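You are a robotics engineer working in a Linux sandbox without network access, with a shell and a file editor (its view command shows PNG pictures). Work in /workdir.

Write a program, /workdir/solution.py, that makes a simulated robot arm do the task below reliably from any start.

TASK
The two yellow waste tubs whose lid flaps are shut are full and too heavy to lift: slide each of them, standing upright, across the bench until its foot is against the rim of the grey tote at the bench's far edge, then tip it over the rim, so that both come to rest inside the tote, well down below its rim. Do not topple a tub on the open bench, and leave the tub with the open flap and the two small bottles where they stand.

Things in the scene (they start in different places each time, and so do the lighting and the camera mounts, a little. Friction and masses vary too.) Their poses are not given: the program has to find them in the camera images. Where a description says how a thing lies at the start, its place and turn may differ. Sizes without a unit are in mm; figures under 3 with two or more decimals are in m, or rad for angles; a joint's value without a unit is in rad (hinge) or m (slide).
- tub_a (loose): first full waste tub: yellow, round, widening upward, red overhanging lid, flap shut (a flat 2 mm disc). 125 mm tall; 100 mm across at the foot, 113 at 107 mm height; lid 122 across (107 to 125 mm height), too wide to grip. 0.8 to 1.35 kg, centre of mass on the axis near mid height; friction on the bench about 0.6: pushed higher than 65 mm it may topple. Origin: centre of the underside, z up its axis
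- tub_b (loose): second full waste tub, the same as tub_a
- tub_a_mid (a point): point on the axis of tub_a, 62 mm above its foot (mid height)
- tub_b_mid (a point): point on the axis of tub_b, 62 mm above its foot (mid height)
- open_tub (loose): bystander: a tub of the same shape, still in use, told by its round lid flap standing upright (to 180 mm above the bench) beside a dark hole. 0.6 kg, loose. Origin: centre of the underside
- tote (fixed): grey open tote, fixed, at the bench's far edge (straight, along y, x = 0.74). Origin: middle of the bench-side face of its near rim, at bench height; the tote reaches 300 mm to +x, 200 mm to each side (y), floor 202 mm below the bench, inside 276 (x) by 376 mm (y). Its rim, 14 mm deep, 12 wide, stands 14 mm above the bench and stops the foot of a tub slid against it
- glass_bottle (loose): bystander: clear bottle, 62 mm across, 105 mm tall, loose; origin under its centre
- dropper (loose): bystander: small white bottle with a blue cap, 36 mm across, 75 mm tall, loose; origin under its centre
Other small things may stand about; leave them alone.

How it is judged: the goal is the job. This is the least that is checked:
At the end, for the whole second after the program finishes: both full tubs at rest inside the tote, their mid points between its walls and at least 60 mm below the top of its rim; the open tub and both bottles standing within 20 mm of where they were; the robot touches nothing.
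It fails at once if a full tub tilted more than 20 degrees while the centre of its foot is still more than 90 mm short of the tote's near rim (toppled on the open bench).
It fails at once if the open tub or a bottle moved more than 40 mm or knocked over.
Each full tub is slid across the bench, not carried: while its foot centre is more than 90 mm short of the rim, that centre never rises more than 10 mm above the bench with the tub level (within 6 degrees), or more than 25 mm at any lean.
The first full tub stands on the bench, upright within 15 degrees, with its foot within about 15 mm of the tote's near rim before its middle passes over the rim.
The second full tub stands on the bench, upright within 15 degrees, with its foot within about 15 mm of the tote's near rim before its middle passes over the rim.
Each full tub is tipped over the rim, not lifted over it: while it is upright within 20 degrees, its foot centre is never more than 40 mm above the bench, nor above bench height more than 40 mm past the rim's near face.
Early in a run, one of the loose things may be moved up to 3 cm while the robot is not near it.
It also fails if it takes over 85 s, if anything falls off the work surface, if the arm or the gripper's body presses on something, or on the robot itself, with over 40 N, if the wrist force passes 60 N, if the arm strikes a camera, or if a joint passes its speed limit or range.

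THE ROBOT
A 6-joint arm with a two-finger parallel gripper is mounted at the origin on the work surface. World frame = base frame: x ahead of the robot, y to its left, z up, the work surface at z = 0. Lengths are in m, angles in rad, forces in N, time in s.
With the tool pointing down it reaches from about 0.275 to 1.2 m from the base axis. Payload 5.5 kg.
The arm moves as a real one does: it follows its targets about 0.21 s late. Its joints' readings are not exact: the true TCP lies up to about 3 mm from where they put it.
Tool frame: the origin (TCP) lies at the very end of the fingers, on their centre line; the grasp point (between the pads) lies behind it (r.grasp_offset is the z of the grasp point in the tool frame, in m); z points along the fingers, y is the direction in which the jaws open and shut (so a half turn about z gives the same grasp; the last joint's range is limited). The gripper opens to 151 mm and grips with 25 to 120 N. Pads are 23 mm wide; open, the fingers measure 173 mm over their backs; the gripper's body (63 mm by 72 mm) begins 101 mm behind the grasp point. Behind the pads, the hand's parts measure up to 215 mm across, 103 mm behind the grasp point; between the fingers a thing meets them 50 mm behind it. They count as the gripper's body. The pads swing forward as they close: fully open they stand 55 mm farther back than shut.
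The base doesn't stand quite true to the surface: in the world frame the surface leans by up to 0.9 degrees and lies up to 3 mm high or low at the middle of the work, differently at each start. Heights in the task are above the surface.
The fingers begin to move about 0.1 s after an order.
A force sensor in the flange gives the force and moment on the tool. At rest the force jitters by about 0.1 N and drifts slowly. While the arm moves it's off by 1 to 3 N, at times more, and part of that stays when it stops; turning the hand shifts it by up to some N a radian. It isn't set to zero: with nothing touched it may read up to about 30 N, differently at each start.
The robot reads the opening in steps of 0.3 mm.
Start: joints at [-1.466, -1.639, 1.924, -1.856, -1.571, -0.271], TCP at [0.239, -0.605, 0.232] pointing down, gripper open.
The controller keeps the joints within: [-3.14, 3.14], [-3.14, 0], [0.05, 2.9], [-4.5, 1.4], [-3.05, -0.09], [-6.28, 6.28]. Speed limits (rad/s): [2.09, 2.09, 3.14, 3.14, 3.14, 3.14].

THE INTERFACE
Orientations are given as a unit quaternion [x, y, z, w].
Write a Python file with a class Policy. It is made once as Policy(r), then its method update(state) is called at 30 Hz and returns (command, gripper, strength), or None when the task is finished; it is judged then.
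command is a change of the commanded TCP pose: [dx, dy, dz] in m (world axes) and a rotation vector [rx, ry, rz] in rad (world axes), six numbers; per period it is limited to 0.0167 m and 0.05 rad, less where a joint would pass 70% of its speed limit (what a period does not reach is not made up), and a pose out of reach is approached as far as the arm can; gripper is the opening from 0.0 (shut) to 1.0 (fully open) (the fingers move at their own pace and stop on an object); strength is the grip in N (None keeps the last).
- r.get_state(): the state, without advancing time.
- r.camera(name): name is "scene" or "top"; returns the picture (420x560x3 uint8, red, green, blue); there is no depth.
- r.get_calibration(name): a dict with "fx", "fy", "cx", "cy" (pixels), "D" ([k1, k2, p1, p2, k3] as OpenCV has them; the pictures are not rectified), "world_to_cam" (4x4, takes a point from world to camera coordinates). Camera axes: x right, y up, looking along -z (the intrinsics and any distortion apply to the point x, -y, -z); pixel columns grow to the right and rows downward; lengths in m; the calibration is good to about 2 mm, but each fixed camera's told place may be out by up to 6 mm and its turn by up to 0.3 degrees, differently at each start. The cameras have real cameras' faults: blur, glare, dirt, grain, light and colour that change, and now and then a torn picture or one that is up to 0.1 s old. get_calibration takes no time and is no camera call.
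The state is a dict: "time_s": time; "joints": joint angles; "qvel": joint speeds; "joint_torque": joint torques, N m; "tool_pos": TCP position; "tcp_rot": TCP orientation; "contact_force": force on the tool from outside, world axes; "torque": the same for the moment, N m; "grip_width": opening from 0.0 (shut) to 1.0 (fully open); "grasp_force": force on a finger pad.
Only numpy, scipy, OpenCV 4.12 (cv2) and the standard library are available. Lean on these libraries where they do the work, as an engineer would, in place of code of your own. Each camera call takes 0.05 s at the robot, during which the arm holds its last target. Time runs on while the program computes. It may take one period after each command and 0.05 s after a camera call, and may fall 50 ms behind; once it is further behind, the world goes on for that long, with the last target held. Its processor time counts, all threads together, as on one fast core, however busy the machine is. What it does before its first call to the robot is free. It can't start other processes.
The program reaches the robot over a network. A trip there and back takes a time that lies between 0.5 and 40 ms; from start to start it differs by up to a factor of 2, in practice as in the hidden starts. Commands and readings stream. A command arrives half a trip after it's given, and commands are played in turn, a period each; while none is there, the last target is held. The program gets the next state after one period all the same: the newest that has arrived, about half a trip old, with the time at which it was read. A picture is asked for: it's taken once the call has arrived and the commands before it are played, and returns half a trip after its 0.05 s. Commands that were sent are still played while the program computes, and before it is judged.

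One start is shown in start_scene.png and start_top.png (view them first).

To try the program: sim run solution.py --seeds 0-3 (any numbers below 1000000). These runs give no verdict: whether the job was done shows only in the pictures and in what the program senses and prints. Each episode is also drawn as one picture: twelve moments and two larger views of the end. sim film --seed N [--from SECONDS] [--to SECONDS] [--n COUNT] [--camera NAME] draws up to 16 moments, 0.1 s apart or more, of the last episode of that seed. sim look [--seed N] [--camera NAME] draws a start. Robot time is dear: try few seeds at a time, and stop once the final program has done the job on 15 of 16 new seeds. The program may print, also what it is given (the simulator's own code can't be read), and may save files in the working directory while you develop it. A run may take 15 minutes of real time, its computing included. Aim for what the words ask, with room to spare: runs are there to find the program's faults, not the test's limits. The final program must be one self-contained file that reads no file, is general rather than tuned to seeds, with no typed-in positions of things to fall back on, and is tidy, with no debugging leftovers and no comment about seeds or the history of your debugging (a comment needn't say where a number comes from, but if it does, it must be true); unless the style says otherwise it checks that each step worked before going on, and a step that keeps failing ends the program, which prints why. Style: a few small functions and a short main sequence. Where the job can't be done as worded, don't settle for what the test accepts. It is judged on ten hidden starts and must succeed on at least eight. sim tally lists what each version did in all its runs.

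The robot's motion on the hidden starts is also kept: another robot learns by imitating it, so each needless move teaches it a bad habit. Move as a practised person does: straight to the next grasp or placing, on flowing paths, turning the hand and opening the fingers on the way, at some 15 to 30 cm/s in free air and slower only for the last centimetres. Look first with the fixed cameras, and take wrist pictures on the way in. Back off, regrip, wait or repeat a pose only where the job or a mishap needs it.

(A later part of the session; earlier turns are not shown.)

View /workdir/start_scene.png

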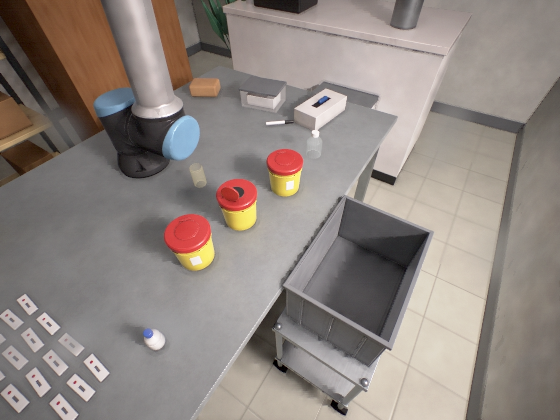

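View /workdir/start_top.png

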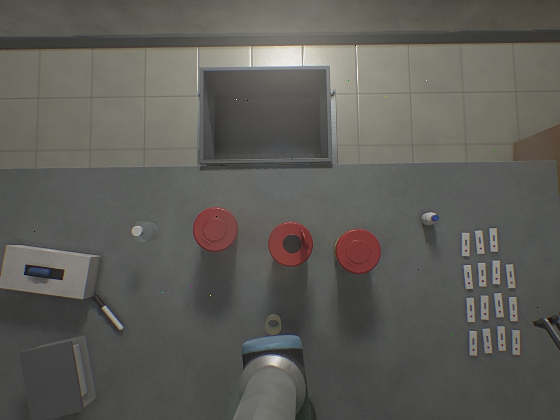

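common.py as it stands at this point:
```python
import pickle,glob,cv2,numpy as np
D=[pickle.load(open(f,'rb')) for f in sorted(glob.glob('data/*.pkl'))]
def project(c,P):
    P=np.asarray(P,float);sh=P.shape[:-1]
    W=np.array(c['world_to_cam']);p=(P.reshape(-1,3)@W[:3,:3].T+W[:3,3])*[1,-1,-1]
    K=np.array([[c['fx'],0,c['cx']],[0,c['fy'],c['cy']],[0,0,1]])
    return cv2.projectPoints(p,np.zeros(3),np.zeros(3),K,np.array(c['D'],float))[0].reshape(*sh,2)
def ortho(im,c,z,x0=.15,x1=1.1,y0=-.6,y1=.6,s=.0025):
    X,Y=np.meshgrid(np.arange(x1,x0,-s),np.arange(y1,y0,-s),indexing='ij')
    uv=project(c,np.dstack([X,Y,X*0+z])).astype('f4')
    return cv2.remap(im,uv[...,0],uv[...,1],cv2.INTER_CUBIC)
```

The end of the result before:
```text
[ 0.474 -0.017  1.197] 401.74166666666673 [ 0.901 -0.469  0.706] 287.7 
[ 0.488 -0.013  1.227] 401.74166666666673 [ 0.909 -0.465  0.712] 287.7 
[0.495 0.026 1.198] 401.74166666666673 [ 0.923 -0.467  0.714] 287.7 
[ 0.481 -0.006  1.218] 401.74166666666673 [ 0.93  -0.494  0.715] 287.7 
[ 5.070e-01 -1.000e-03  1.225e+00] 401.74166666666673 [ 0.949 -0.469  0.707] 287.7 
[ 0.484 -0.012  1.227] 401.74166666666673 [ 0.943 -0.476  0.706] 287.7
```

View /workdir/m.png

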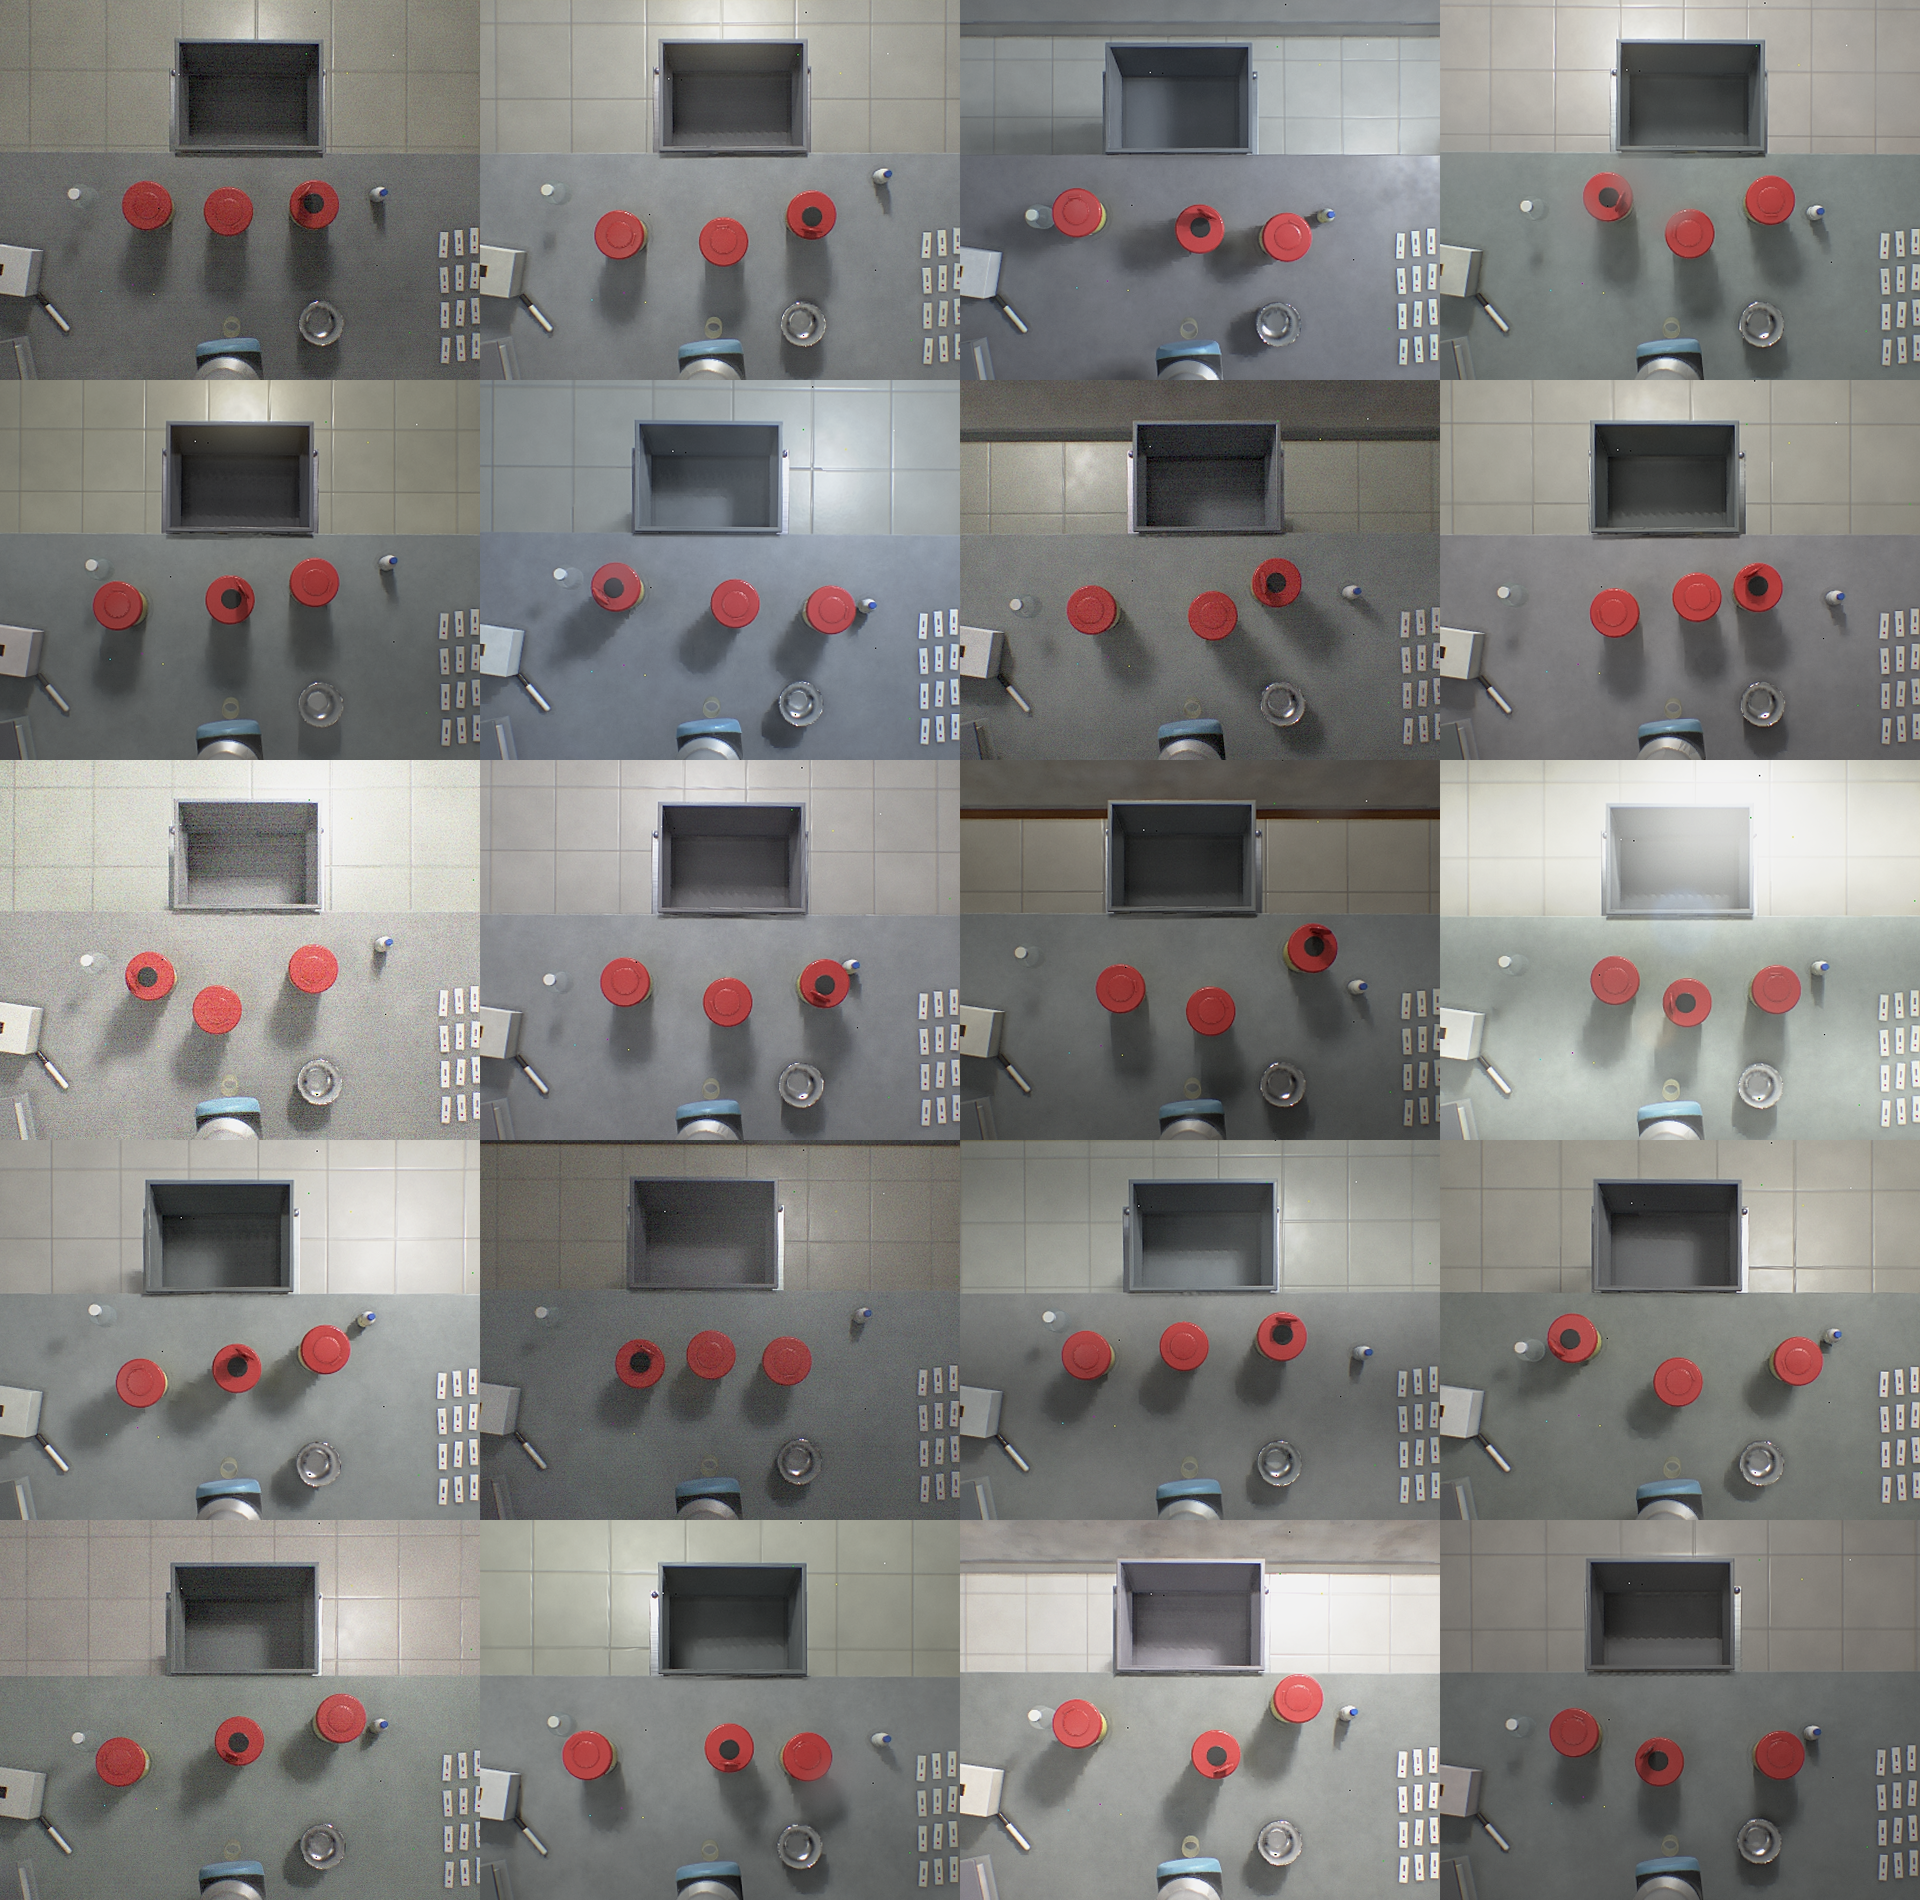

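```bash
cd /workdir; cat > probe2.py <<'E'
import pickle,numpy as np
from scipy.spatial.transform import Rotation as Ro
class Policy:
    def __init__(s,r):
        s.r=r; s.g=s.main(); s.log=[]
    def go(s,p,R,n):
        d=np.r_[(p-s.p),(R*s.R.inv()).as_rotvec()]
        w=np.sin(np.linspace(0,np.pi,n+2)[1:-1]);w/=w.sum()
        for k in w: yield d*k
        for k in range(15): yield np.zeros(6)
        s.p,s.R=p,R
    def main(s):
        s.p=np.array(s.st['tool_pos']);s.R=Ro.from_quat(s.st['tcp_rot'])
        c=s.r.get_calibration('scene');T=np.linalg.inv(c['world_to_cam'])
        z=-T[:3,1];x=-T[:3,2];R=Ro.from_matrix(np.c_[x,np.cross(z,x),z])
        if np.linalg.norm((R*s.R.inv()).as_rotvec())>1.9: R=R*Ro.from_rotvec([0,0,np.pi])
        p=T[:3,3]-.3*T[:3,2]+.08*z
        out=[]
        yield from s.go(p,R,90)
        out.append((s.r.camera('scene'),s.st))
        yield from s.go(p,R*Ro.from_rotvec([0,0,np.pi/2]),55)
        out.append((s.r.camera('scene'),s.st))
        print(p,s.st)
        pickle.dump((c,out,s.log),open('/workdir/hand.pkl','wb'))
    def update(s,st):
        s.st=st
        d=next(s.g,None)
        s.log.append((st,d))
        return None if d is None else (d,64/151,60)
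E
sim run probe2.py --seeds 4; python3 -c "
from common import *
from scipy.spatial.transform import Rotation as Ro
c,out,log=pickle.load(open('hand.pkl','rb'))
o=[]
for (im,st),ax in zip(out,(1,0)):
  R=Ro.from_quat(st['tcp_rot']).as_matrix()
  Z,U=np.meshgrid(np.arange(-.22,.02,.00025),np.arange(-.1,.1,.00025),indexing='ij')
  P=st['tool_pos']+Z[...,None]*R[:,2]+U[...,None]*R[:,ax]
  uv=project(c,P).astype('f4'); a=cv2.remap(im,uv[...,0],uv[...,1],cv2.INTER_CUBIC)[...,::-1].copy()
  for k in range(0,960,80): a[k,::4]=(0,255,0)
  for k in range(0,800,80): a[::4,k]=(0,255,0)
  o.append(a)
cv2.imwrite('m.png',np.hstack(o))
def fk(q):
  T=np.diag([-1.,-1,1,1])
  for t,d,a,al in zip(q,[.1807,0,0,.17415,.11985,.11655],[0,-.6127,-.57155,0,0,0],np.array([1,0,0,1,-1,0])*np.pi/2):
    T=T@np.array([[np.cos(t),-np.sin(t)*np.cos(al),np.sin(t)*np.sin(al),a*np.cos(t)],[np.sin(t),np.cos(t)*np.cos(al),-np.cos(t)*np.sin(al),a*np.sin(t)],[0,np.sin(al),np.cos(al),d],[0,0,0,1]])
  return T
for st,_ in (log[0],log[-1]):
  T=fk(st['joints']);print(np.linalg.inv(T)@np.r_[st['tool_pos'],1], T[:3,:3].T@Ro.from_quat(st['tcp_rot']).as_matrix())
print([round(l[0]['time_s'],3) for l in log[:5]+log[100:112]])
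"
```

View /workdir/m.png

```text
seed 4: ran (7.27 s)
  peaks (forces smoothed over 0.04 s; joint_speed as a share of its limit): {'wrist_N': 0.76, 'joint_speed': 0.41}
  printed:
    [ 0.85782743 -0.35019627  0.43582306] {'time_s': 5.8917, 'joints': array([-0.43175035, -1.51492853,  1.80133574, -2.60173291, -1.91020228,
            1.9183127 ]), 'qvel': array([-0.00034089,  0.00063469,  0.00013624,  0.000233  , -0.00021968,
            0.01062094]), 'joint_torque': array([  0.09462251, -52.8573669 , -48.06965539,  -5.37713303,
            -0.75986407,  -0.06640128]), 'tool_pos': array([ 0.85782952, -0.35019573,  0.43583035]), 'tcp_rot': array([-0.29726885,  0.87083762, -0.37040786,  0.12677183]), 'contact_force': array([-9.08439945,  5.76325455, -7.59556603]), 'torque': array([2.037393  , 1.76225321, 0.00249943]), 'grasp_force': 0.0, 'grip_width': 0.4235212201591513}
seed 4 drawn, picture: /workdir/pics/film_21_4.png
1 run
[3.79607090e-05 4.23718396e-04 2.82457791e-01 1.00000000e+00] [[ 1.02711412e-15  1.00000000e+00  2.92718307e-17]
 [-1.00000000e+00  1.06841945e-15 -1.50867070e-17]
 [ 1.02417475e-19 -3.23490631e-17  1.00000000e+00]]
[-4.19007741e-04 -3.17946487e-04  2.82412026e-01  1.00000000e+00] [[ 1.23340232e-15  1.00000000e+00 -3.91220658e-16]
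 [-1.00000000e+00  1.11948112e-15  2.04629920e-16]
 [ 4.03187867e-17  5.20808864e-16  1.00000000e+00]]
[0.0, 0.025, 0.058, 0.092, 0.125, 3.325, 3.358, 3.392, 3.425, 3.458, 3.492, 3.592, 3.625, 3.658, 3.692, 3.725, 3.758]
```

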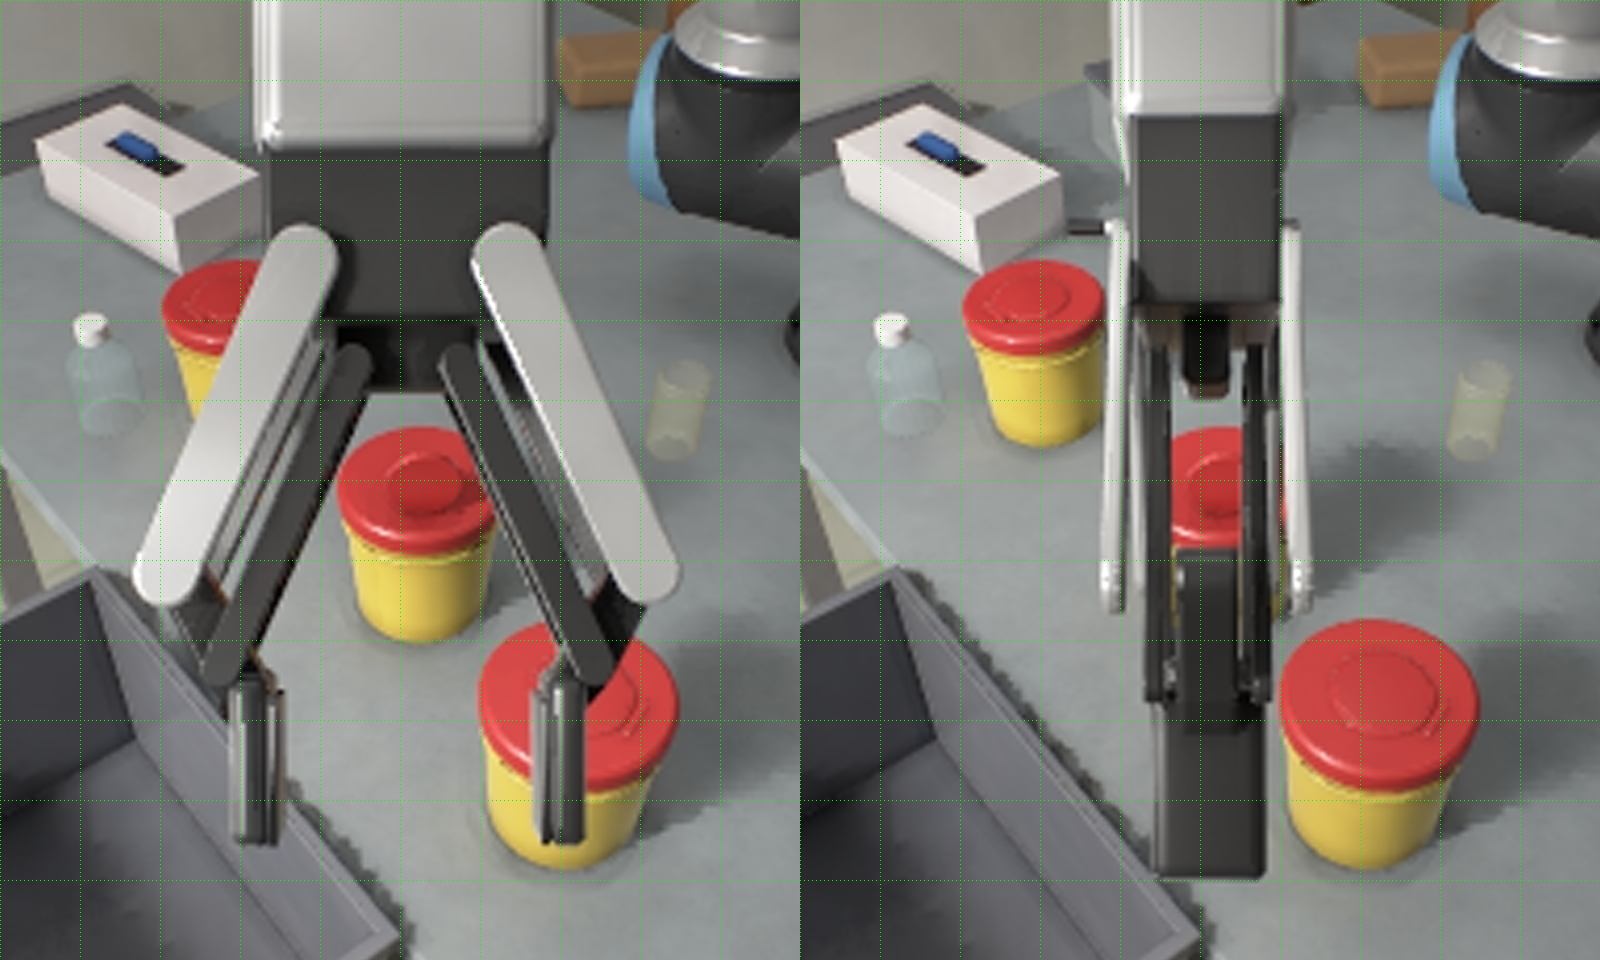

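```bash
cd /workdir; cat > solution.py <<'E'
"""Slide the two full waste tubs to the tote's rim and tip them in.

The half-open fingers form a fork that cradles a tub low on its wall. The fork
steers the tub to the rim, then follows its wall up and over the rim.

A hand pose is (x, y, z, yaw, tilt): the place of the fork's nose, midway between
the front edges of the fingertips, its heading, and its lean from the vertical.
"""
from collections import deque, namedtuple
from itertools import permutations, product

import cv2
import numpy as np
from scipy.spatial.transform import Rotation

# Scene
RIM_X, RIM_Z = 0.74, 0.014
TOTE_LENGTH, TOTE_INNER, TOTE_OUTER = 0.30, 0.188, 0.20
FOOT_R, FLARE, LID_R, LID_Z, TUB_H = 0.05, 0.0065 / 0.107, 0.061, 0.116, 0.125
FLAP_R, FLAP_H = 0.045, 0.18
BOTTLE_R, BOTTLE_H, DROPPER_R, DROPPER_H = 0.031, 0.105, 0.018, 0.075
STOP_X = RIM_X - FOOT_R - FLARE * RIM_Z       # axis of a tub that stands against the rim

# Hand
GAP, FULL_GAP, STRENGTH = 0.064, 0.151, 80.0
NOSE = np.array([0.0115, 0.0, -0.008])        # in the tool frame
PUSH_Z, TRAVEL_Z, TILT = 0.05, 0.215, np.radians(18)
CRADLE = np.sqrt((FOOT_R + FLARE * PUSH_Z) ** 2 - (GAP / 2) ** 2)   # nose to tub axis
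STANDOFF = 0.018                              # room behind the tub on landing
MAX_SKEW = np.radians(25)                     # between the fork's heading and the tub's course
# Spheres that cover one side of the hand: sideways, back along the fingers, radius
HAND = np.array([[0.038, 0.008, 0.012], [0.038, 0.028, 0.012], [0.042, 0.048, 0.015],
                 [0.049, 0.068, 0.019], [0.042, 0.090, 0.020], [0.032, 0.115, 0.021],
                 [0.020, 0.145, 0.025]])

# Motion
DT = 1 / 30
FREE_SPEED, DOWN_SPEED, SLIDE_SPEED, TOUCH_SPEED, TIP_SPEED = 0.30, 0.20, 0.12, 0.05, 0.10
TURN_SPEED = 1.0
MAX_FORCE = 35.0
MAX_TRIES = 4

PIXEL = 0.002                                 # size of a map cell
Post = namedtuple("Post", "xy radius height")
Scene = namedtuple("Scene", "full posts")
Slide = namedtuple("Slide", "cost xy yaw")


class Mishap(Exception):
    """A step did not work."""


def heading(yaw):
    return np.stack([np.cos(yaw), np.sin(yaw)], axis=-1)


# ---------------------------------------------------------------- seeing

class Map:
    """A camera picture redrawn on a level plane: rows run along x, columns along y."""

    def __init__(self, picture, cal, z, x_range, y_range):
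        self.xs, self.ys = np.arange(*x_range, PIXEL), np.arange(*y_range, PIXEL)
        pose = np.diag([1, -1, -1]) @ np.asarray(cal["world_to_cam"])[:3]
        cell_to_world = [[0, PIXEL, self.xs[0]], [PIXEL, 0, self.ys[0]], [0, 0, z], [0, 0, 1]]
        k = np.array([[cal["fx"], 0, cal["cx"]], [0, cal["fy"], cal["cy"]], [0, 0, 1]])
        u, v = cv2.initUndistortRectifyMap(k, np.asarray(cal["D"], float), np.linalg.inv(pose @ cell_to_world),
                                           np.eye(3), (len(self.ys), len(self.xs)), cv2.CV_32FC1)
        rgb = cv2.remap(picture, u, v, cv2.INTER_LINEAR, borderMode=cv2.BORDER_REPLICATE)
        self.rgb = cv2.GaussianBlur(rgb.astype(np.float32), (0, 0), 1.0) + 1

    def place(self, col, row):
        return np.array([self.xs[0] + row * PIXEL, self.ys[0] + col * PIXEL])


def disc(radius, extent):
    n = round(extent / PIXEL)
    return (np.hypot(*np.mgrid[-n:n + 1, -n:n + 1]) * PIXEL <= radius).astype(np.float32)


def find_lids(picture, cal):
    """The tubs on the bench, as (place, how red the lid's middle is)."""
    view = Map(picture, cal, LID_Z, (0.28, RIM_X + 0.06), (-0.5, 0.5))
    r, g, b = cv2.split(view.rgb)
    red = ((r > 1.3 * np.maximum(g, b)) & (r - g > 2.5 * (g - b))).astype(np.float32)
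    lid, outer, hole = (disc(radius, LID_R + 0.01) for radius in (LID_R, LID_R + 0.01, 0.022))
    band, around = lid - disc(0.04, LID_R + 0.01), outer - lid
    score = cv2.filter2D(red, -1, band / band.sum() - 0.5 * around / around.sum())
    middle = cv2.filter2D(red, -1, hole / hole.sum())
    lids = []
    while True:
        _, best, _, (col, row) = cv2.minMaxLoc(score)
        if best < 0.55:
            return lids
        lids.append((view.place(col, row), middle[row, col]))
        cv2.circle(score, (col, row), round(1.7 * LID_R / PIXEL), 0, -1)


def find_small_things(picture, cal, tubs):
    """Whatever stands out white or blue on the bench around the tubs, as posts."""
    view = Map(picture, cal, 0.1, (0.32, RIM_X - 0.02), (-0.48, 0.48))
    r, g, b = cv2.split(view.rgb)
    white = view.rgb.min(axis=2)
    bench = cv2.medianBlur(np.minimum(white, 255).astype(np.uint8), 61).astype(np.float32)
    bright = white - bench > np.minimum(0.4 * bench, 0.45 * (255 - bench))
    blue = b / r > 1.35 * np.median(b / r)
    mask = (bright | blue).astype(np.uint8)
    for xy in tubs:
        cell = np.round((xy - view.place(0, 0))[::-1] / PIXEL).astype(int)
        cv2.circle(mask, tuple(cell.tolist()), round((LID_R + 0.002) / PIXEL), 0, -1)
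    mask = cv2.morphologyEx(mask, cv2.MORPH_OPEN, np.ones((3, 3), np.uint8))
    mask = cv2.morphologyEx(mask, cv2.MORPH_CLOSE, np.ones((5, 5), np.uint8))
    _, labels, stats, centres = cv2.connectedComponentsWithStats(mask)
    eye = np.linalg.inv(cal["world_to_cam"])[:3, 3]
    posts = []
    for i in np.flatnonzero(stats[1:, cv2.CC_STAT_AREA] >= 25) + 1:
        cap = np.argwhere(blue & (labels == i))
        if len(cap) >= 10:
            xy = view.place(*cap.mean(axis=0)[::-1])
            xy = eye[:2] + (xy - eye[:2]) * (eye[2] - DROPPER_H + 0.005) / (eye[2] - 0.1)
            posts.append(Post(xy, DROPPER_R, DROPPER_H))
        else:
            posts.append(Post(view.place(*centres[i]), BOTTLE_R, BOTTLE_H))
    return posts


def find_tote(picture, cal):
    """The y of the tote's middle, from the edges of its two side rims."""
    view = Map(picture, cal, RIM_Z, (RIM_X + 0.02, RIM_X + TOTE_LENGTH - 0.02), (-0.4, 0.4))
    edges = np.abs(np.median(np.gradient(np.log(view.rgb.sum(axis=2)), axis=1), axis=0))
    middles = np.arange(-0.19, 0.19, 0.001)
    score = sum(np.sqrt(np.interp(middles + side * offset, view.ys, edges))
                for side in (-1, 1) for offset in (TOTE_INNER, TOTE_OUTER))
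    return middles[score.argmax()]


# ---------------------------------------------------------------- planning

def clearance(xy, yaw, posts):
    """Least room between the posts and a tub or the hand behind it, for each course."""
    ahead, left = heading(yaw), heading(yaw + np.pi / 2)
    nose = xy - CRADLE * ahead
    nose[:, 0] -= STANDOFF * ahead[:, 0]
    back = HAND[:, 1] * np.sin(TILT) + NOSE[0] * np.cos(TILT)
    z = PUSH_Z + HAND[:, 1] * np.cos(TILT)
    room = np.full(len(xy), np.inf)
    for post in posts:
        tub_r = LID_R if post.height > 0.1 else FOOT_R + FLARE * post.height
        to_tub = np.linalg.norm(post.xy - xy, axis=-1) - tub_r - post.radius
        to_tub[:, 0] = np.inf
        along = ((post.xy - nose) * ahead).sum(axis=-1)[..., None] + back
        across = np.abs(((post.xy - nose) * left).sum(axis=-1))[..., None] - HAND[:, 0]
        level = np.maximum(np.hypot(along, across) - post.radius, 0)
        to_hand = np.hypot(level, np.maximum(z - post.height, 0)) - HAND[:, 2]
        room = np.minimum(room, np.minimum(to_tub, to_hand.min(axis=-1)).min(axis=-1))
    return room


def plan_slides(start, goal_ys, posts):
    """The best Bezier course from start to each of the places goal_ys on the rim."""
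    s = np.linspace(0, 1, 15)[:, None]
    slides = []
    for goal_y in goal_ys:
        goal = np.array([STOP_X - 0.002, goal_y])
        span = goal - start
        chord, bearing = np.linalg.norm(span), np.arctan2(span[1], span[0])
        turn, lead, tail, skew = np.array(list(product(
            np.radians([-50, -35, -20, 0, 20, 35]), (0.35,), (0.2, 0.45), np.linspace(-1, 1, 5) * MAX_SKEW))).T
        first, last = bearing + turn, np.clip(bearing, -0.6 * MAX_SKEW, 0.6 * MAX_SKEW)
        p1 = (start + (lead * chord)[:, None] * heading(first))[:, None]
        p2 = (goal - (tail * min(chord, 2 * abs(span[0])))[:, None] * heading(last))[:, None]
        xy = (1 - s) ** 3 * start + 3 * s * (1 - s) ** 2 * p1 + 3 * s ** 2 * (1 - s) * p2 + s ** 3 * goal
        step = (1 - s) ** 2 * (p1 - start) + 2 * s * (1 - s) * (p2 - p1) + s ** 2 * (goal - p2)
        course = np.arctan2(step[..., 1], step[..., 0])
        yaw = np.clip((first + skew)[:, None] * (1 - s.T ** 2), course - MAX_SKEW, course + MAX_SKEW)
        room = clearance(xy, yaw, posts)
        cost = (np.linalg.norm(np.diff(xy, axis=1), axis=-1).sum(axis=1)
                + 0.04 * np.abs(np.diff(yaw, axis=1)).sum(axis=1)
                + 0.2 * ((yaw - course) ** 2).mean(axis=1)
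                + 600 * np.maximum(0.03 - room, 0) ** 2
                + 100 * np.maximum(xy[..., 0].max(axis=1) - goal[0], 0))
        best = cost.argmin()
        slides.append(Slide(cost[best], xy[best], yaw[best]))
    return slides
E
cat > t1.py <<'E'
from common import *
import solution as S,time
o=[]
for k,d in enumerate(D):
  for j in range(3):
    im,c=d['top'][0][j],d['top'][1]
    t=time.time();L=S.find_lids(im,c);t1=time.time();P=S.find_small_things(im,c,[l[0] for l in L]);t2=time.time();ty=S.find_tote(im,c);t3=time.time()
    L2=S.find_lids(d['scene'][0][j],d['scene'][1])
    f=lambda L:' '.join('(%.3f %.3f %.2f)'%(*l[0],l[1]) for l in sorted(L,key=lambda l:l[0][1]))
    print(k,f(L),'| %.3f'%ty,[(*p.xy.round(3).tolist(),p.radius) for p in P])
    if j==0: print('  S',f(L2))
  a=ortho(im,c,.1)[...,::-1].copy()
  px=lambda p:(int(round((.6-p[1])/.0025)),int(round((1.1-p[0])/.0025)))
  for l in L: cv2.circle(a,px(l[0]),25,(0,255,0),1)
  for p in P: cv2.circle(a,px(p.xy),int(p.radius/.0025),(0,255,255),1)
  W=np.linalg.inv(c['world_to_cam'])[:3,3]
  for sg in(-1,1):
    q=[px(W[:2]+(np.array([x,ty+sg*.2])-W[:2])*(W[2]-.1)/(W[2]-.014)) for x in(.74,1.04)];cv2.line(a,*q,(0,255,0))
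  o.append(a)
print(t1-t,t2-t1,t3-t2)
cv2.imwrite('m.png',np.vstack([np.hstack(o[k:k+4]) for k in range(0,20,4)]))
E
python3 t1.py
```

View /workdir/m.png

```text
0 (0.588 -0.182 0.10) (0.572 0.030 1.00) (0.586 0.230 1.00) | -0.022 [(0.326, 0.473, 0.031), (0.346, -0.191, 0.018), (0.529, -0.224, 0.031), (0.617, 0.416, 0.031), (0.624, -0.369, 0.018)]
  S (0.582 -0.182 0.19) (0.560 0.040 1.00) (0.578 0.228 1.00)
0 (0.588 -0.182 0.07) (0.572 0.030 1.00) (0.586 0.230 1.00) | -0.022 [(0.326, 0.473, 0.031), (0.347, -0.193, 0.018), (0.531, -0.224, 0.031), (0.617, 0.415, 0.031), (0.624, -0.369, 0.018)]
0 (0.588 -0.182 0.08) (0.572 0.030 1.00) (0.586 0.230 1.00) | -0.022 [(0.326, 0.473, 0.031), (0.343, -0.184, 0.031), (0.53, -0.223, 0.031), (0.617, 0.415, 0.031), (0.624, -0.369, 0.018)]
1 (0.562 -0.224 0.11) (0.496 -0.008 1.00) (0.514 0.248 1.00) | -0.032 [(0.324, 0.464, 0.031), (0.627, 0.432, 0.031), (0.671, -0.431, 0.018)]
  S (0.566 -0.224 0.50) (0.498 -0.006 1.00) (0.512 0.254 1.00)
1 (0.562 -0.224 0.11) (0.496 -0.008 1.00) (0.514 0.250 1.00) | -0.033 [(0.326, 0.464, 0.031), (0.627, 0.432, 0.031), (0.671, -0.431, 0.018)]
1 (0.562 -0.224 0.10) (0.496 -0.008 1.00) (0.514 0.248 1.00) | -0.033 [(0.324, 0.464, 0.031), (0.627, 0.433, 0.031), (0.671, -0.431, 0.018)]
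2 (0.508 -0.212 1.00) (0.528 0.002 0.09) (0.568 0.304 1.00) | 0.058 [(0.527, -0.067, 0.031), (0.563, 0.421, 0.031), (0.567, -0.337, 0.018)]
  S (0.510 -0.216 1.00) (0.530 0.002 0.85) (0.578 0.290 1.00)
2 (0.508 -0.212 1.00) (0.528 0.002 0.09) (0.568 0.304 1.00) | 0.058 [(0.527, -0.067, 0.031), (0.563, 0.421, 0.031), (0.567, -0.336, 0.018)]
2 (0.508 -0.212 1.00) (0.528 0.002 0.09) (0.568 0.304 1.00) | 0.058 [(0.526, -0.067, 0.031), (0.563, 0.421, 0.031), (0.567, -0.337, 0.018)]
3 (0.600 -0.222 1.00) (0.516 -0.024 1.00) (0.606 0.180 0.07) | -0.026 [(0.325, 0.474, 0.031), (0.575, -0.361, 0.018), (0.586, 0.385, 0.031)]
  S (0.592 -0.218 1.00) (0.504 -0.010 1.00) (0.602 0.182 0.63)
3 (0.600 -0.222 1.00) (0.516 -0.024 1.00) (0.606 0.180 0.08) | -0.026 [(0.325, 0.474, 0.031), (0.575, -0.361, 0.018), (0.586, 0.385, 0.031)]
3 (0.600 -0.222 1.00) (0.516 -0.024 1.00) (0.606 0.180 0.08) | -0.026 [(0.325, 0.474, 0.031), (0.575, -0.361, 0.018), (0.586, 0.385, 0.031)]
4 (0.594 -0.182 1.00) (0.550 0.026 0.13) (0.536 0.302 1.00) | 0.002 [(0.639, 0.372, 0.031), (0.653, -0.394, 0.018)]
  S (0.592 -0.182 1.00) (0.550 0.026 1.00) (0.534 0.302 1.00)
4 (0.594 -0.182 1.00) (0.550 0.026 0.14) (0.536 0.302 1.00) | 0.002 [(0.639, 0.372, 0.031), (0.653, -0.394, 0.018)]
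4 (0.594 -0.182 1.00) (0.550 0.026 0.14) (0.536 0.302 1.00) | 0.002 [(0.327, 0.473, 0.031), (0.639, 0.372, 0.031), (0.653, -0.394, 0.018)]
5 (0.526 -0.272 1.00) (0.540 -0.036 1.00) (0.582 0.256 0.13) | 0.032 [(0.327, 0.472, 0.031), (0.457, -0.284, 0.031), (0.538, -0.391, 0.018), (0.616, 0.402, 0.031)]
  S (0.526 -0.274 1.00) (0.536 -0.032 1.00) (0.582 0.252 0.92)
5 (0.526 -0.272 1.00) (0.540 -0.036 1.00) (0.582 0.256 0.13) | 0.032 [(0.327, 0.472, 0.031), (0.457, -0.284, 0.031), (0.538, -0.391, 0.018), (0.616, 0.402, 0.031)]
5 (0.526 -0.272 1.00) (0.540 -0.036 1.00) (0.582 0.256 0.12) | 0.032 [(0.327, 0.472, 0.031), (0.457, -0.283, 0.031), (0.538, -0.391, 0.018), (0.617, 0.402, 0.031)]
6 (0.592 -0.188 0.08) (0.512 -0.030 1.00) (0.526 0.268 1.00) | -0.018 [(0.333, -0.173, 0.031), (0.541, 0.461, 0.031), (0.575, -0.404, 0.018)]
  S (0.592 -0.188 0.41) (0.510 -0.030 1.00) (0.512 0.286 1.00)
6 (0.592 -0.188 0.08) (0.512 -0.030 1.00) (0.526 0.268 1.00) | -0.018 [(0.331, -0.172, 0.031), (0.54, 0.461, 0.031), (0.575, -0.404, 0.018)]
6 (0.592 -0.188 0.07) (0.512 -0.030 1.00) (0.526 0.268 1.00) | -0.018 [(0.333, -0.174, 0.031), (0.541, 0.461, 0.031), (0.575, -0.404, 0.018)]
7 (0.580 -0.190 0.15) (0.556 -0.040 1.00) (0.518 0.162 1.00) | 0.042 [(0.52, -0.119, 0.031), (0.562, -0.413, 0.018), (0.571, 0.443, 0.031)]
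  S (0.582 -0.190 0.31) (0.558 -0.040 1.00) (0.510 0.182 1.00)
7 (0.580 -0.190 0.15) (0.556 -0.040 1.00) (0.518 0.162 1.00) | 0.042 [(0.52, -0.119, 0.031), (0.562, -0.413, 0.018), (0.571, 0.442, 0.031)]
7 (0.580 -0.190 0.15) (0.556 -0.040 1.00) (0.518 0.162 1.00) | 0.042 [(0.52, -0.119, 0.031), (0.562, -0.413, 0.018), (0.571, 0.442, 0.031)]
8 (0.578 -0.180 1.00) (0.476 0.058 1.00) (0.560 0.224 0.14) | -0.008 [(0.329, 0.471, 0.031), (0.601, 0.384, 0.031), (0.649, -0.382, 0.018)]
  S (0.562 -0.178 1.00) (0.470 0.052 1.00) (0.552 0.216 0.98)
8 (0.578 -0.180 1.00) (0.476 0.058 1.00) (0.560 0.224 0.12) | -0.008 [(0.329, 0.471, 0.031), (0.6, 0.384, 0.031), (0.649, -0.382, 0.018)]
8 (0.578 -0.180 1.00) (0.476 0.058 1.00) (0.560 0.224 0.13) | -0.008 [(0.329, 0.471, 0.031), (0.601, 0.384, 0.031), (0.649, -0.382, 0.018)]
9 (0.542 -0.258 0.12) (0.496 -0.018 1.00) (0.544 0.234 1.00) | -0.030 [(0.553, 0.427, 0.031), (0.591, -0.349, 0.018)]
  S (0.548 -0.256 0.45) (0.492 -0.006 1.00) (0.540 0.254 1.00)
9 (0.542 -0.258 0.11) (0.496 -0.018 1.00) (0.544 0.234 1.00) | -0.030 [(0.488, -0.307, 0.031), (0.553, 0.428, 0.031), (0.59, -0.349, 0.018)]
9 (0.542 -0.258 0.12) (0.496 -0.018 1.00) (0.544 0.234 1.00) | -0.030 [(0.49, -0.308, 0.031), (0.553, 0.428, 0.031), (0.59, -0.349, 0.018)]
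10 (0.630 -0.276 0.18) (0.474 -0.026 1.00) (0.528 0.196 1.00) | 0.048 [(0.536, -0.42, 0.018), (0.62, 0.449, 0.031)]
  S (0.634 -0.274 0.47) (0.480 -0.024 1.00) (0.534 0.198 1.00)
10 (0.630 -0.276 0.18) (0.474 -0.026 1.00) (0.528 0.196 1.00) | 0.048 [(0.327, 0.472, 0.031), (0.536, -0.42, 0.018), (0.62, 0.449, 0.031)]
10 (0.630 -0.276 0.18) (0.474 -0.026 1.00) (0.528 0.196 1.00) | 0.048 [(0.536, -0.42, 0.018), (0.62, 0.449, 0.031)]
11 (0.526 -0.236 1.00) (0.494 -0.016 0.05) (0.548 0.162 1.00) | 0.000 [(0.324, 0.474, 0.031), (0.586, -0.372, 0.018), (0.598, 0.439, 0.031)]
  S (0.528 -0.242 1.00) (0.502 -0.028 0.55) (0.550 0.158 1.00)
11 (0.526 -0.236 1.00) (0.494 -0.016 0.03) (0.548 0.162 1.00) | 0.000 [(0.586, -0.372, 0.018), (0.598, 0.439, 0.031)]
11 (0.526 -0.236 1.00) (0.494 -0.016 0.05) (0.550 0.162 1.00) | 0.000 [(0.324, 0.474, 0.031), (0.586, -0.372, 0.018), (0.598, 0.439, 0.031)]
12 (0.576 -0.210 1.00) (0.528 0.010 0.14) (0.492 0.246 1.00) | 0.054 [(0.325, 0.474, 0.031), (0.539, -0.062, 0.031), (0.664, -0.337, 0.018), (0.677, 0.363, 0.031)]
  S (0.578 -0.214 1.00) (0.532 0.004 0.91) (0.496 0.240 1.00)
12 (0.576 -0.210 1.00) (0.528 0.010 0.14) (0.492 0.246 1.00) | 0.054 [(0.325, 0.474, 0.031), (0.539, -0.062, 0.031), (0.664, -0.337, 0.018), (0.677, 0.363, 0.031)]
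12 (0.576 -0.210 1.00) (0.528 0.010 0.15) (0.492 0.246 1.00) | 0.054 [(0.325, 0.474, 0.031), (0.539, -0.062, 0.031), (0.664, -0.337, 0.018), (0.677, 0.363, 0.031)]
13 (0.548 -0.164 1.00) (0.562 0.024 1.00) (0.540 0.198 0.10) | 0.044 [(0.325, 0.474, 0.031), (0.67, 0.447, 0.031), (0.671, -0.379, 0.018)]
  S (0.536 -0.166 1.00) (0.558 0.014 1.00) (0.528 0.200 0.91)
13 (0.548 -0.164 1.00) (0.562 0.024 1.00) (0.540 0.198 0.11) | 0.044 [(0.325, 0.474, 0.031), (0.534, 0.11, 0.031), (0.671, -0.379, 0.018), (0.67, 0.447, 0.031)]
13 (0.548 -0.164 1.00) (0.564 0.024 1.00) (0.542 0.198 0.05) | 0.044 [(0.325, 0.473, 0.031), (0.67, 0.447, 0.031), (0.672, -0.379, 0.018)]
14 (0.608 -0.200 0.13) (0.584 0.040 1.00) (0.562 0.282 1.00) | -0.010 [(0.325, 0.474, 0.031), (0.572, -0.434, 0.018), (0.659, 0.379, 0.031)]
  S (0.600 -0.200 0.53) (0.582 0.038 1.00) (0.560 0.276 1.00)
14 (0.608 -0.200 0.13) (0.584 0.040 1.00) (0.562 0.282 1.00) | -0.010 [(0.572, -0.433, 0.018), (0.659, 0.379, 0.031)]
14 (0.608 -0.200 0.13) (0.584 0.040 1.00) (0.562 0.282 1.00) | -0.010 [(0.325, 0.474, 0.031), (0.572, -0.434, 0.018), (0.659, 0.379, 0.031)]
15 (0.548 -0.292 1.00) (0.496 0.006 1.00) (0.604 0.266 0.14) | 0.035 [(0.325, 0.479, 0.018), (0.583, 0.398, 0.031), (0.618, -0.404, 0.018)]
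  S (0.548 -0.292 1.00) (0.494 0.008 1.00) (0.606 0.258 0.76)
15 (0.548 -0.292 1.00) (0.496 0.006 1.00) (0.604 0.266 0.15) | 0.035 [(0.325, 0.479, 0.018), (0.583, 0.398, 0.031), (0.618, -0.404, 0.018)]
15 (0.548 -0.292 1.00) (0.496 0.006 1.00) (0.604 0.266 0.15) | 0.035 [(0.326, 0.471, 0.031), (0.583, 0.398, 0.031), (0.618, -0.404, 0.018)]
16 (0.604 -0.248 1.00) (0.548 0.002 0.14) (0.496 0.296 1.00) | -0.012 [(0.324, 0.472, 0.031), (0.535, -0.257, 0.031), (0.557, 0.405, 0.031), (0.592, -0.37, 0.018)]
  S (0.606 -0.236 1.00) (0.558 0.006 0.56) (0.508 0.294 1.00)
16 (0.604 -0.248 1.00) (0.548 0.002 0.13) (0.496 0.296 1.00) | -0.012 [(0.324, 0.472, 0.031), (0.534, -0.257, 0.031), (0.557, 0.405, 0.031), (0.592, -0.37, 0.018)]
16 (0.604 -0.248 1.00) (0.546 0.004 0.06) (0.496 0.296 1.00) | -0.012 [(0.324, 0.472, 0.031), (0.534, -0.255, 0.031), (0.557, 0.405, 0.031), (0.592, -0.37, 0.018)]
17 (0.508 -0.214 1.00) (0.530 -0.022 0.11) (0.512 0.328 1.00) | -0.034 [(0.555, -0.43, 0.018), (0.597, 0.417, 0.031)]
  S (0.514 -0.214 1.00) (0.542 -0.028 0.53) (0.520 0.320 1.00)
17 (0.508 -0.214 1.00) (0.530 -0.022 0.11) (0.512 0.328 1.00) | -0.034 [(0.555, -0.43, 0.018), (0.597, 0.417, 0.031)]
17 (0.508 -0.214 1.00) (0.530 -0.022 0.11) (0.512 0.328 1.00) | -0.034 [(0.555, -0.43, 0.018), (0.597, 0.417, 0.031)]
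18 (0.652 -0.242 1.00) (0.514 -0.038 0.08) (0.590 0.304 1.00) | 0.036 [(0.329, 0.47, 0.031), (0.584, -0.258, 0.031), (0.613, 0.414, 0.031), (0.624, -0.395, 0.018)]
  S (0.652 -0.240 1.00) (0.518 -0.040 0.38) (0.594 0.300 1.00)
18 (0.652 -0.242 1.00) (0.514 -0.038 0.09) (0.590 0.304 1.00) | 0.036 [(0.329, 0.471, 0.031), (0.584, -0.258, 0.031), (0.613, 0.414, 0.031), (0.624, -0.395, 0.018)]
18 (0.652 -0.242 1.00) (0.514 -0.038 0.09) (0.590 0.304 1.00) | 0.036 [(0.329, 0.47, 0.031), (0.584, -0.259, 0.031), (0.613, 0.414, 0.031), (0.624, -0.395, 0.018)]
19 (0.512 -0.246 1.00) (0.496 0.052 0.11) (0.568 0.262 1.00) | 0.054 [(0.326, 0.473, 0.031), (0.573, -0.352, 0.018), (0.59, 0.422, 0.031)]
  S (0.500 -0.248 1.00) (0.492 0.044 0.57) (0.554 0.272 1.00)
19 (0.512 -0.246 1.00) (0.496 0.052 0.11) (0.568 0.262 1.00) | 0.054 [(0.326, 0.473, 0.031), (0.573, -0.352, 0.018), (0.591, 0.422, 0.031)]
19 (0.512 -0.246 1.00) (0.496 0.052 0.11) (0.568 0.262 1.00) | 0.054 [(0.326, 0.473, 0.031), (0.573, -0.352, 0.018), (0.59, 0.422, 0.031)]
0.013638734817504883 0.008615255355834961 0.002226591110229492
```

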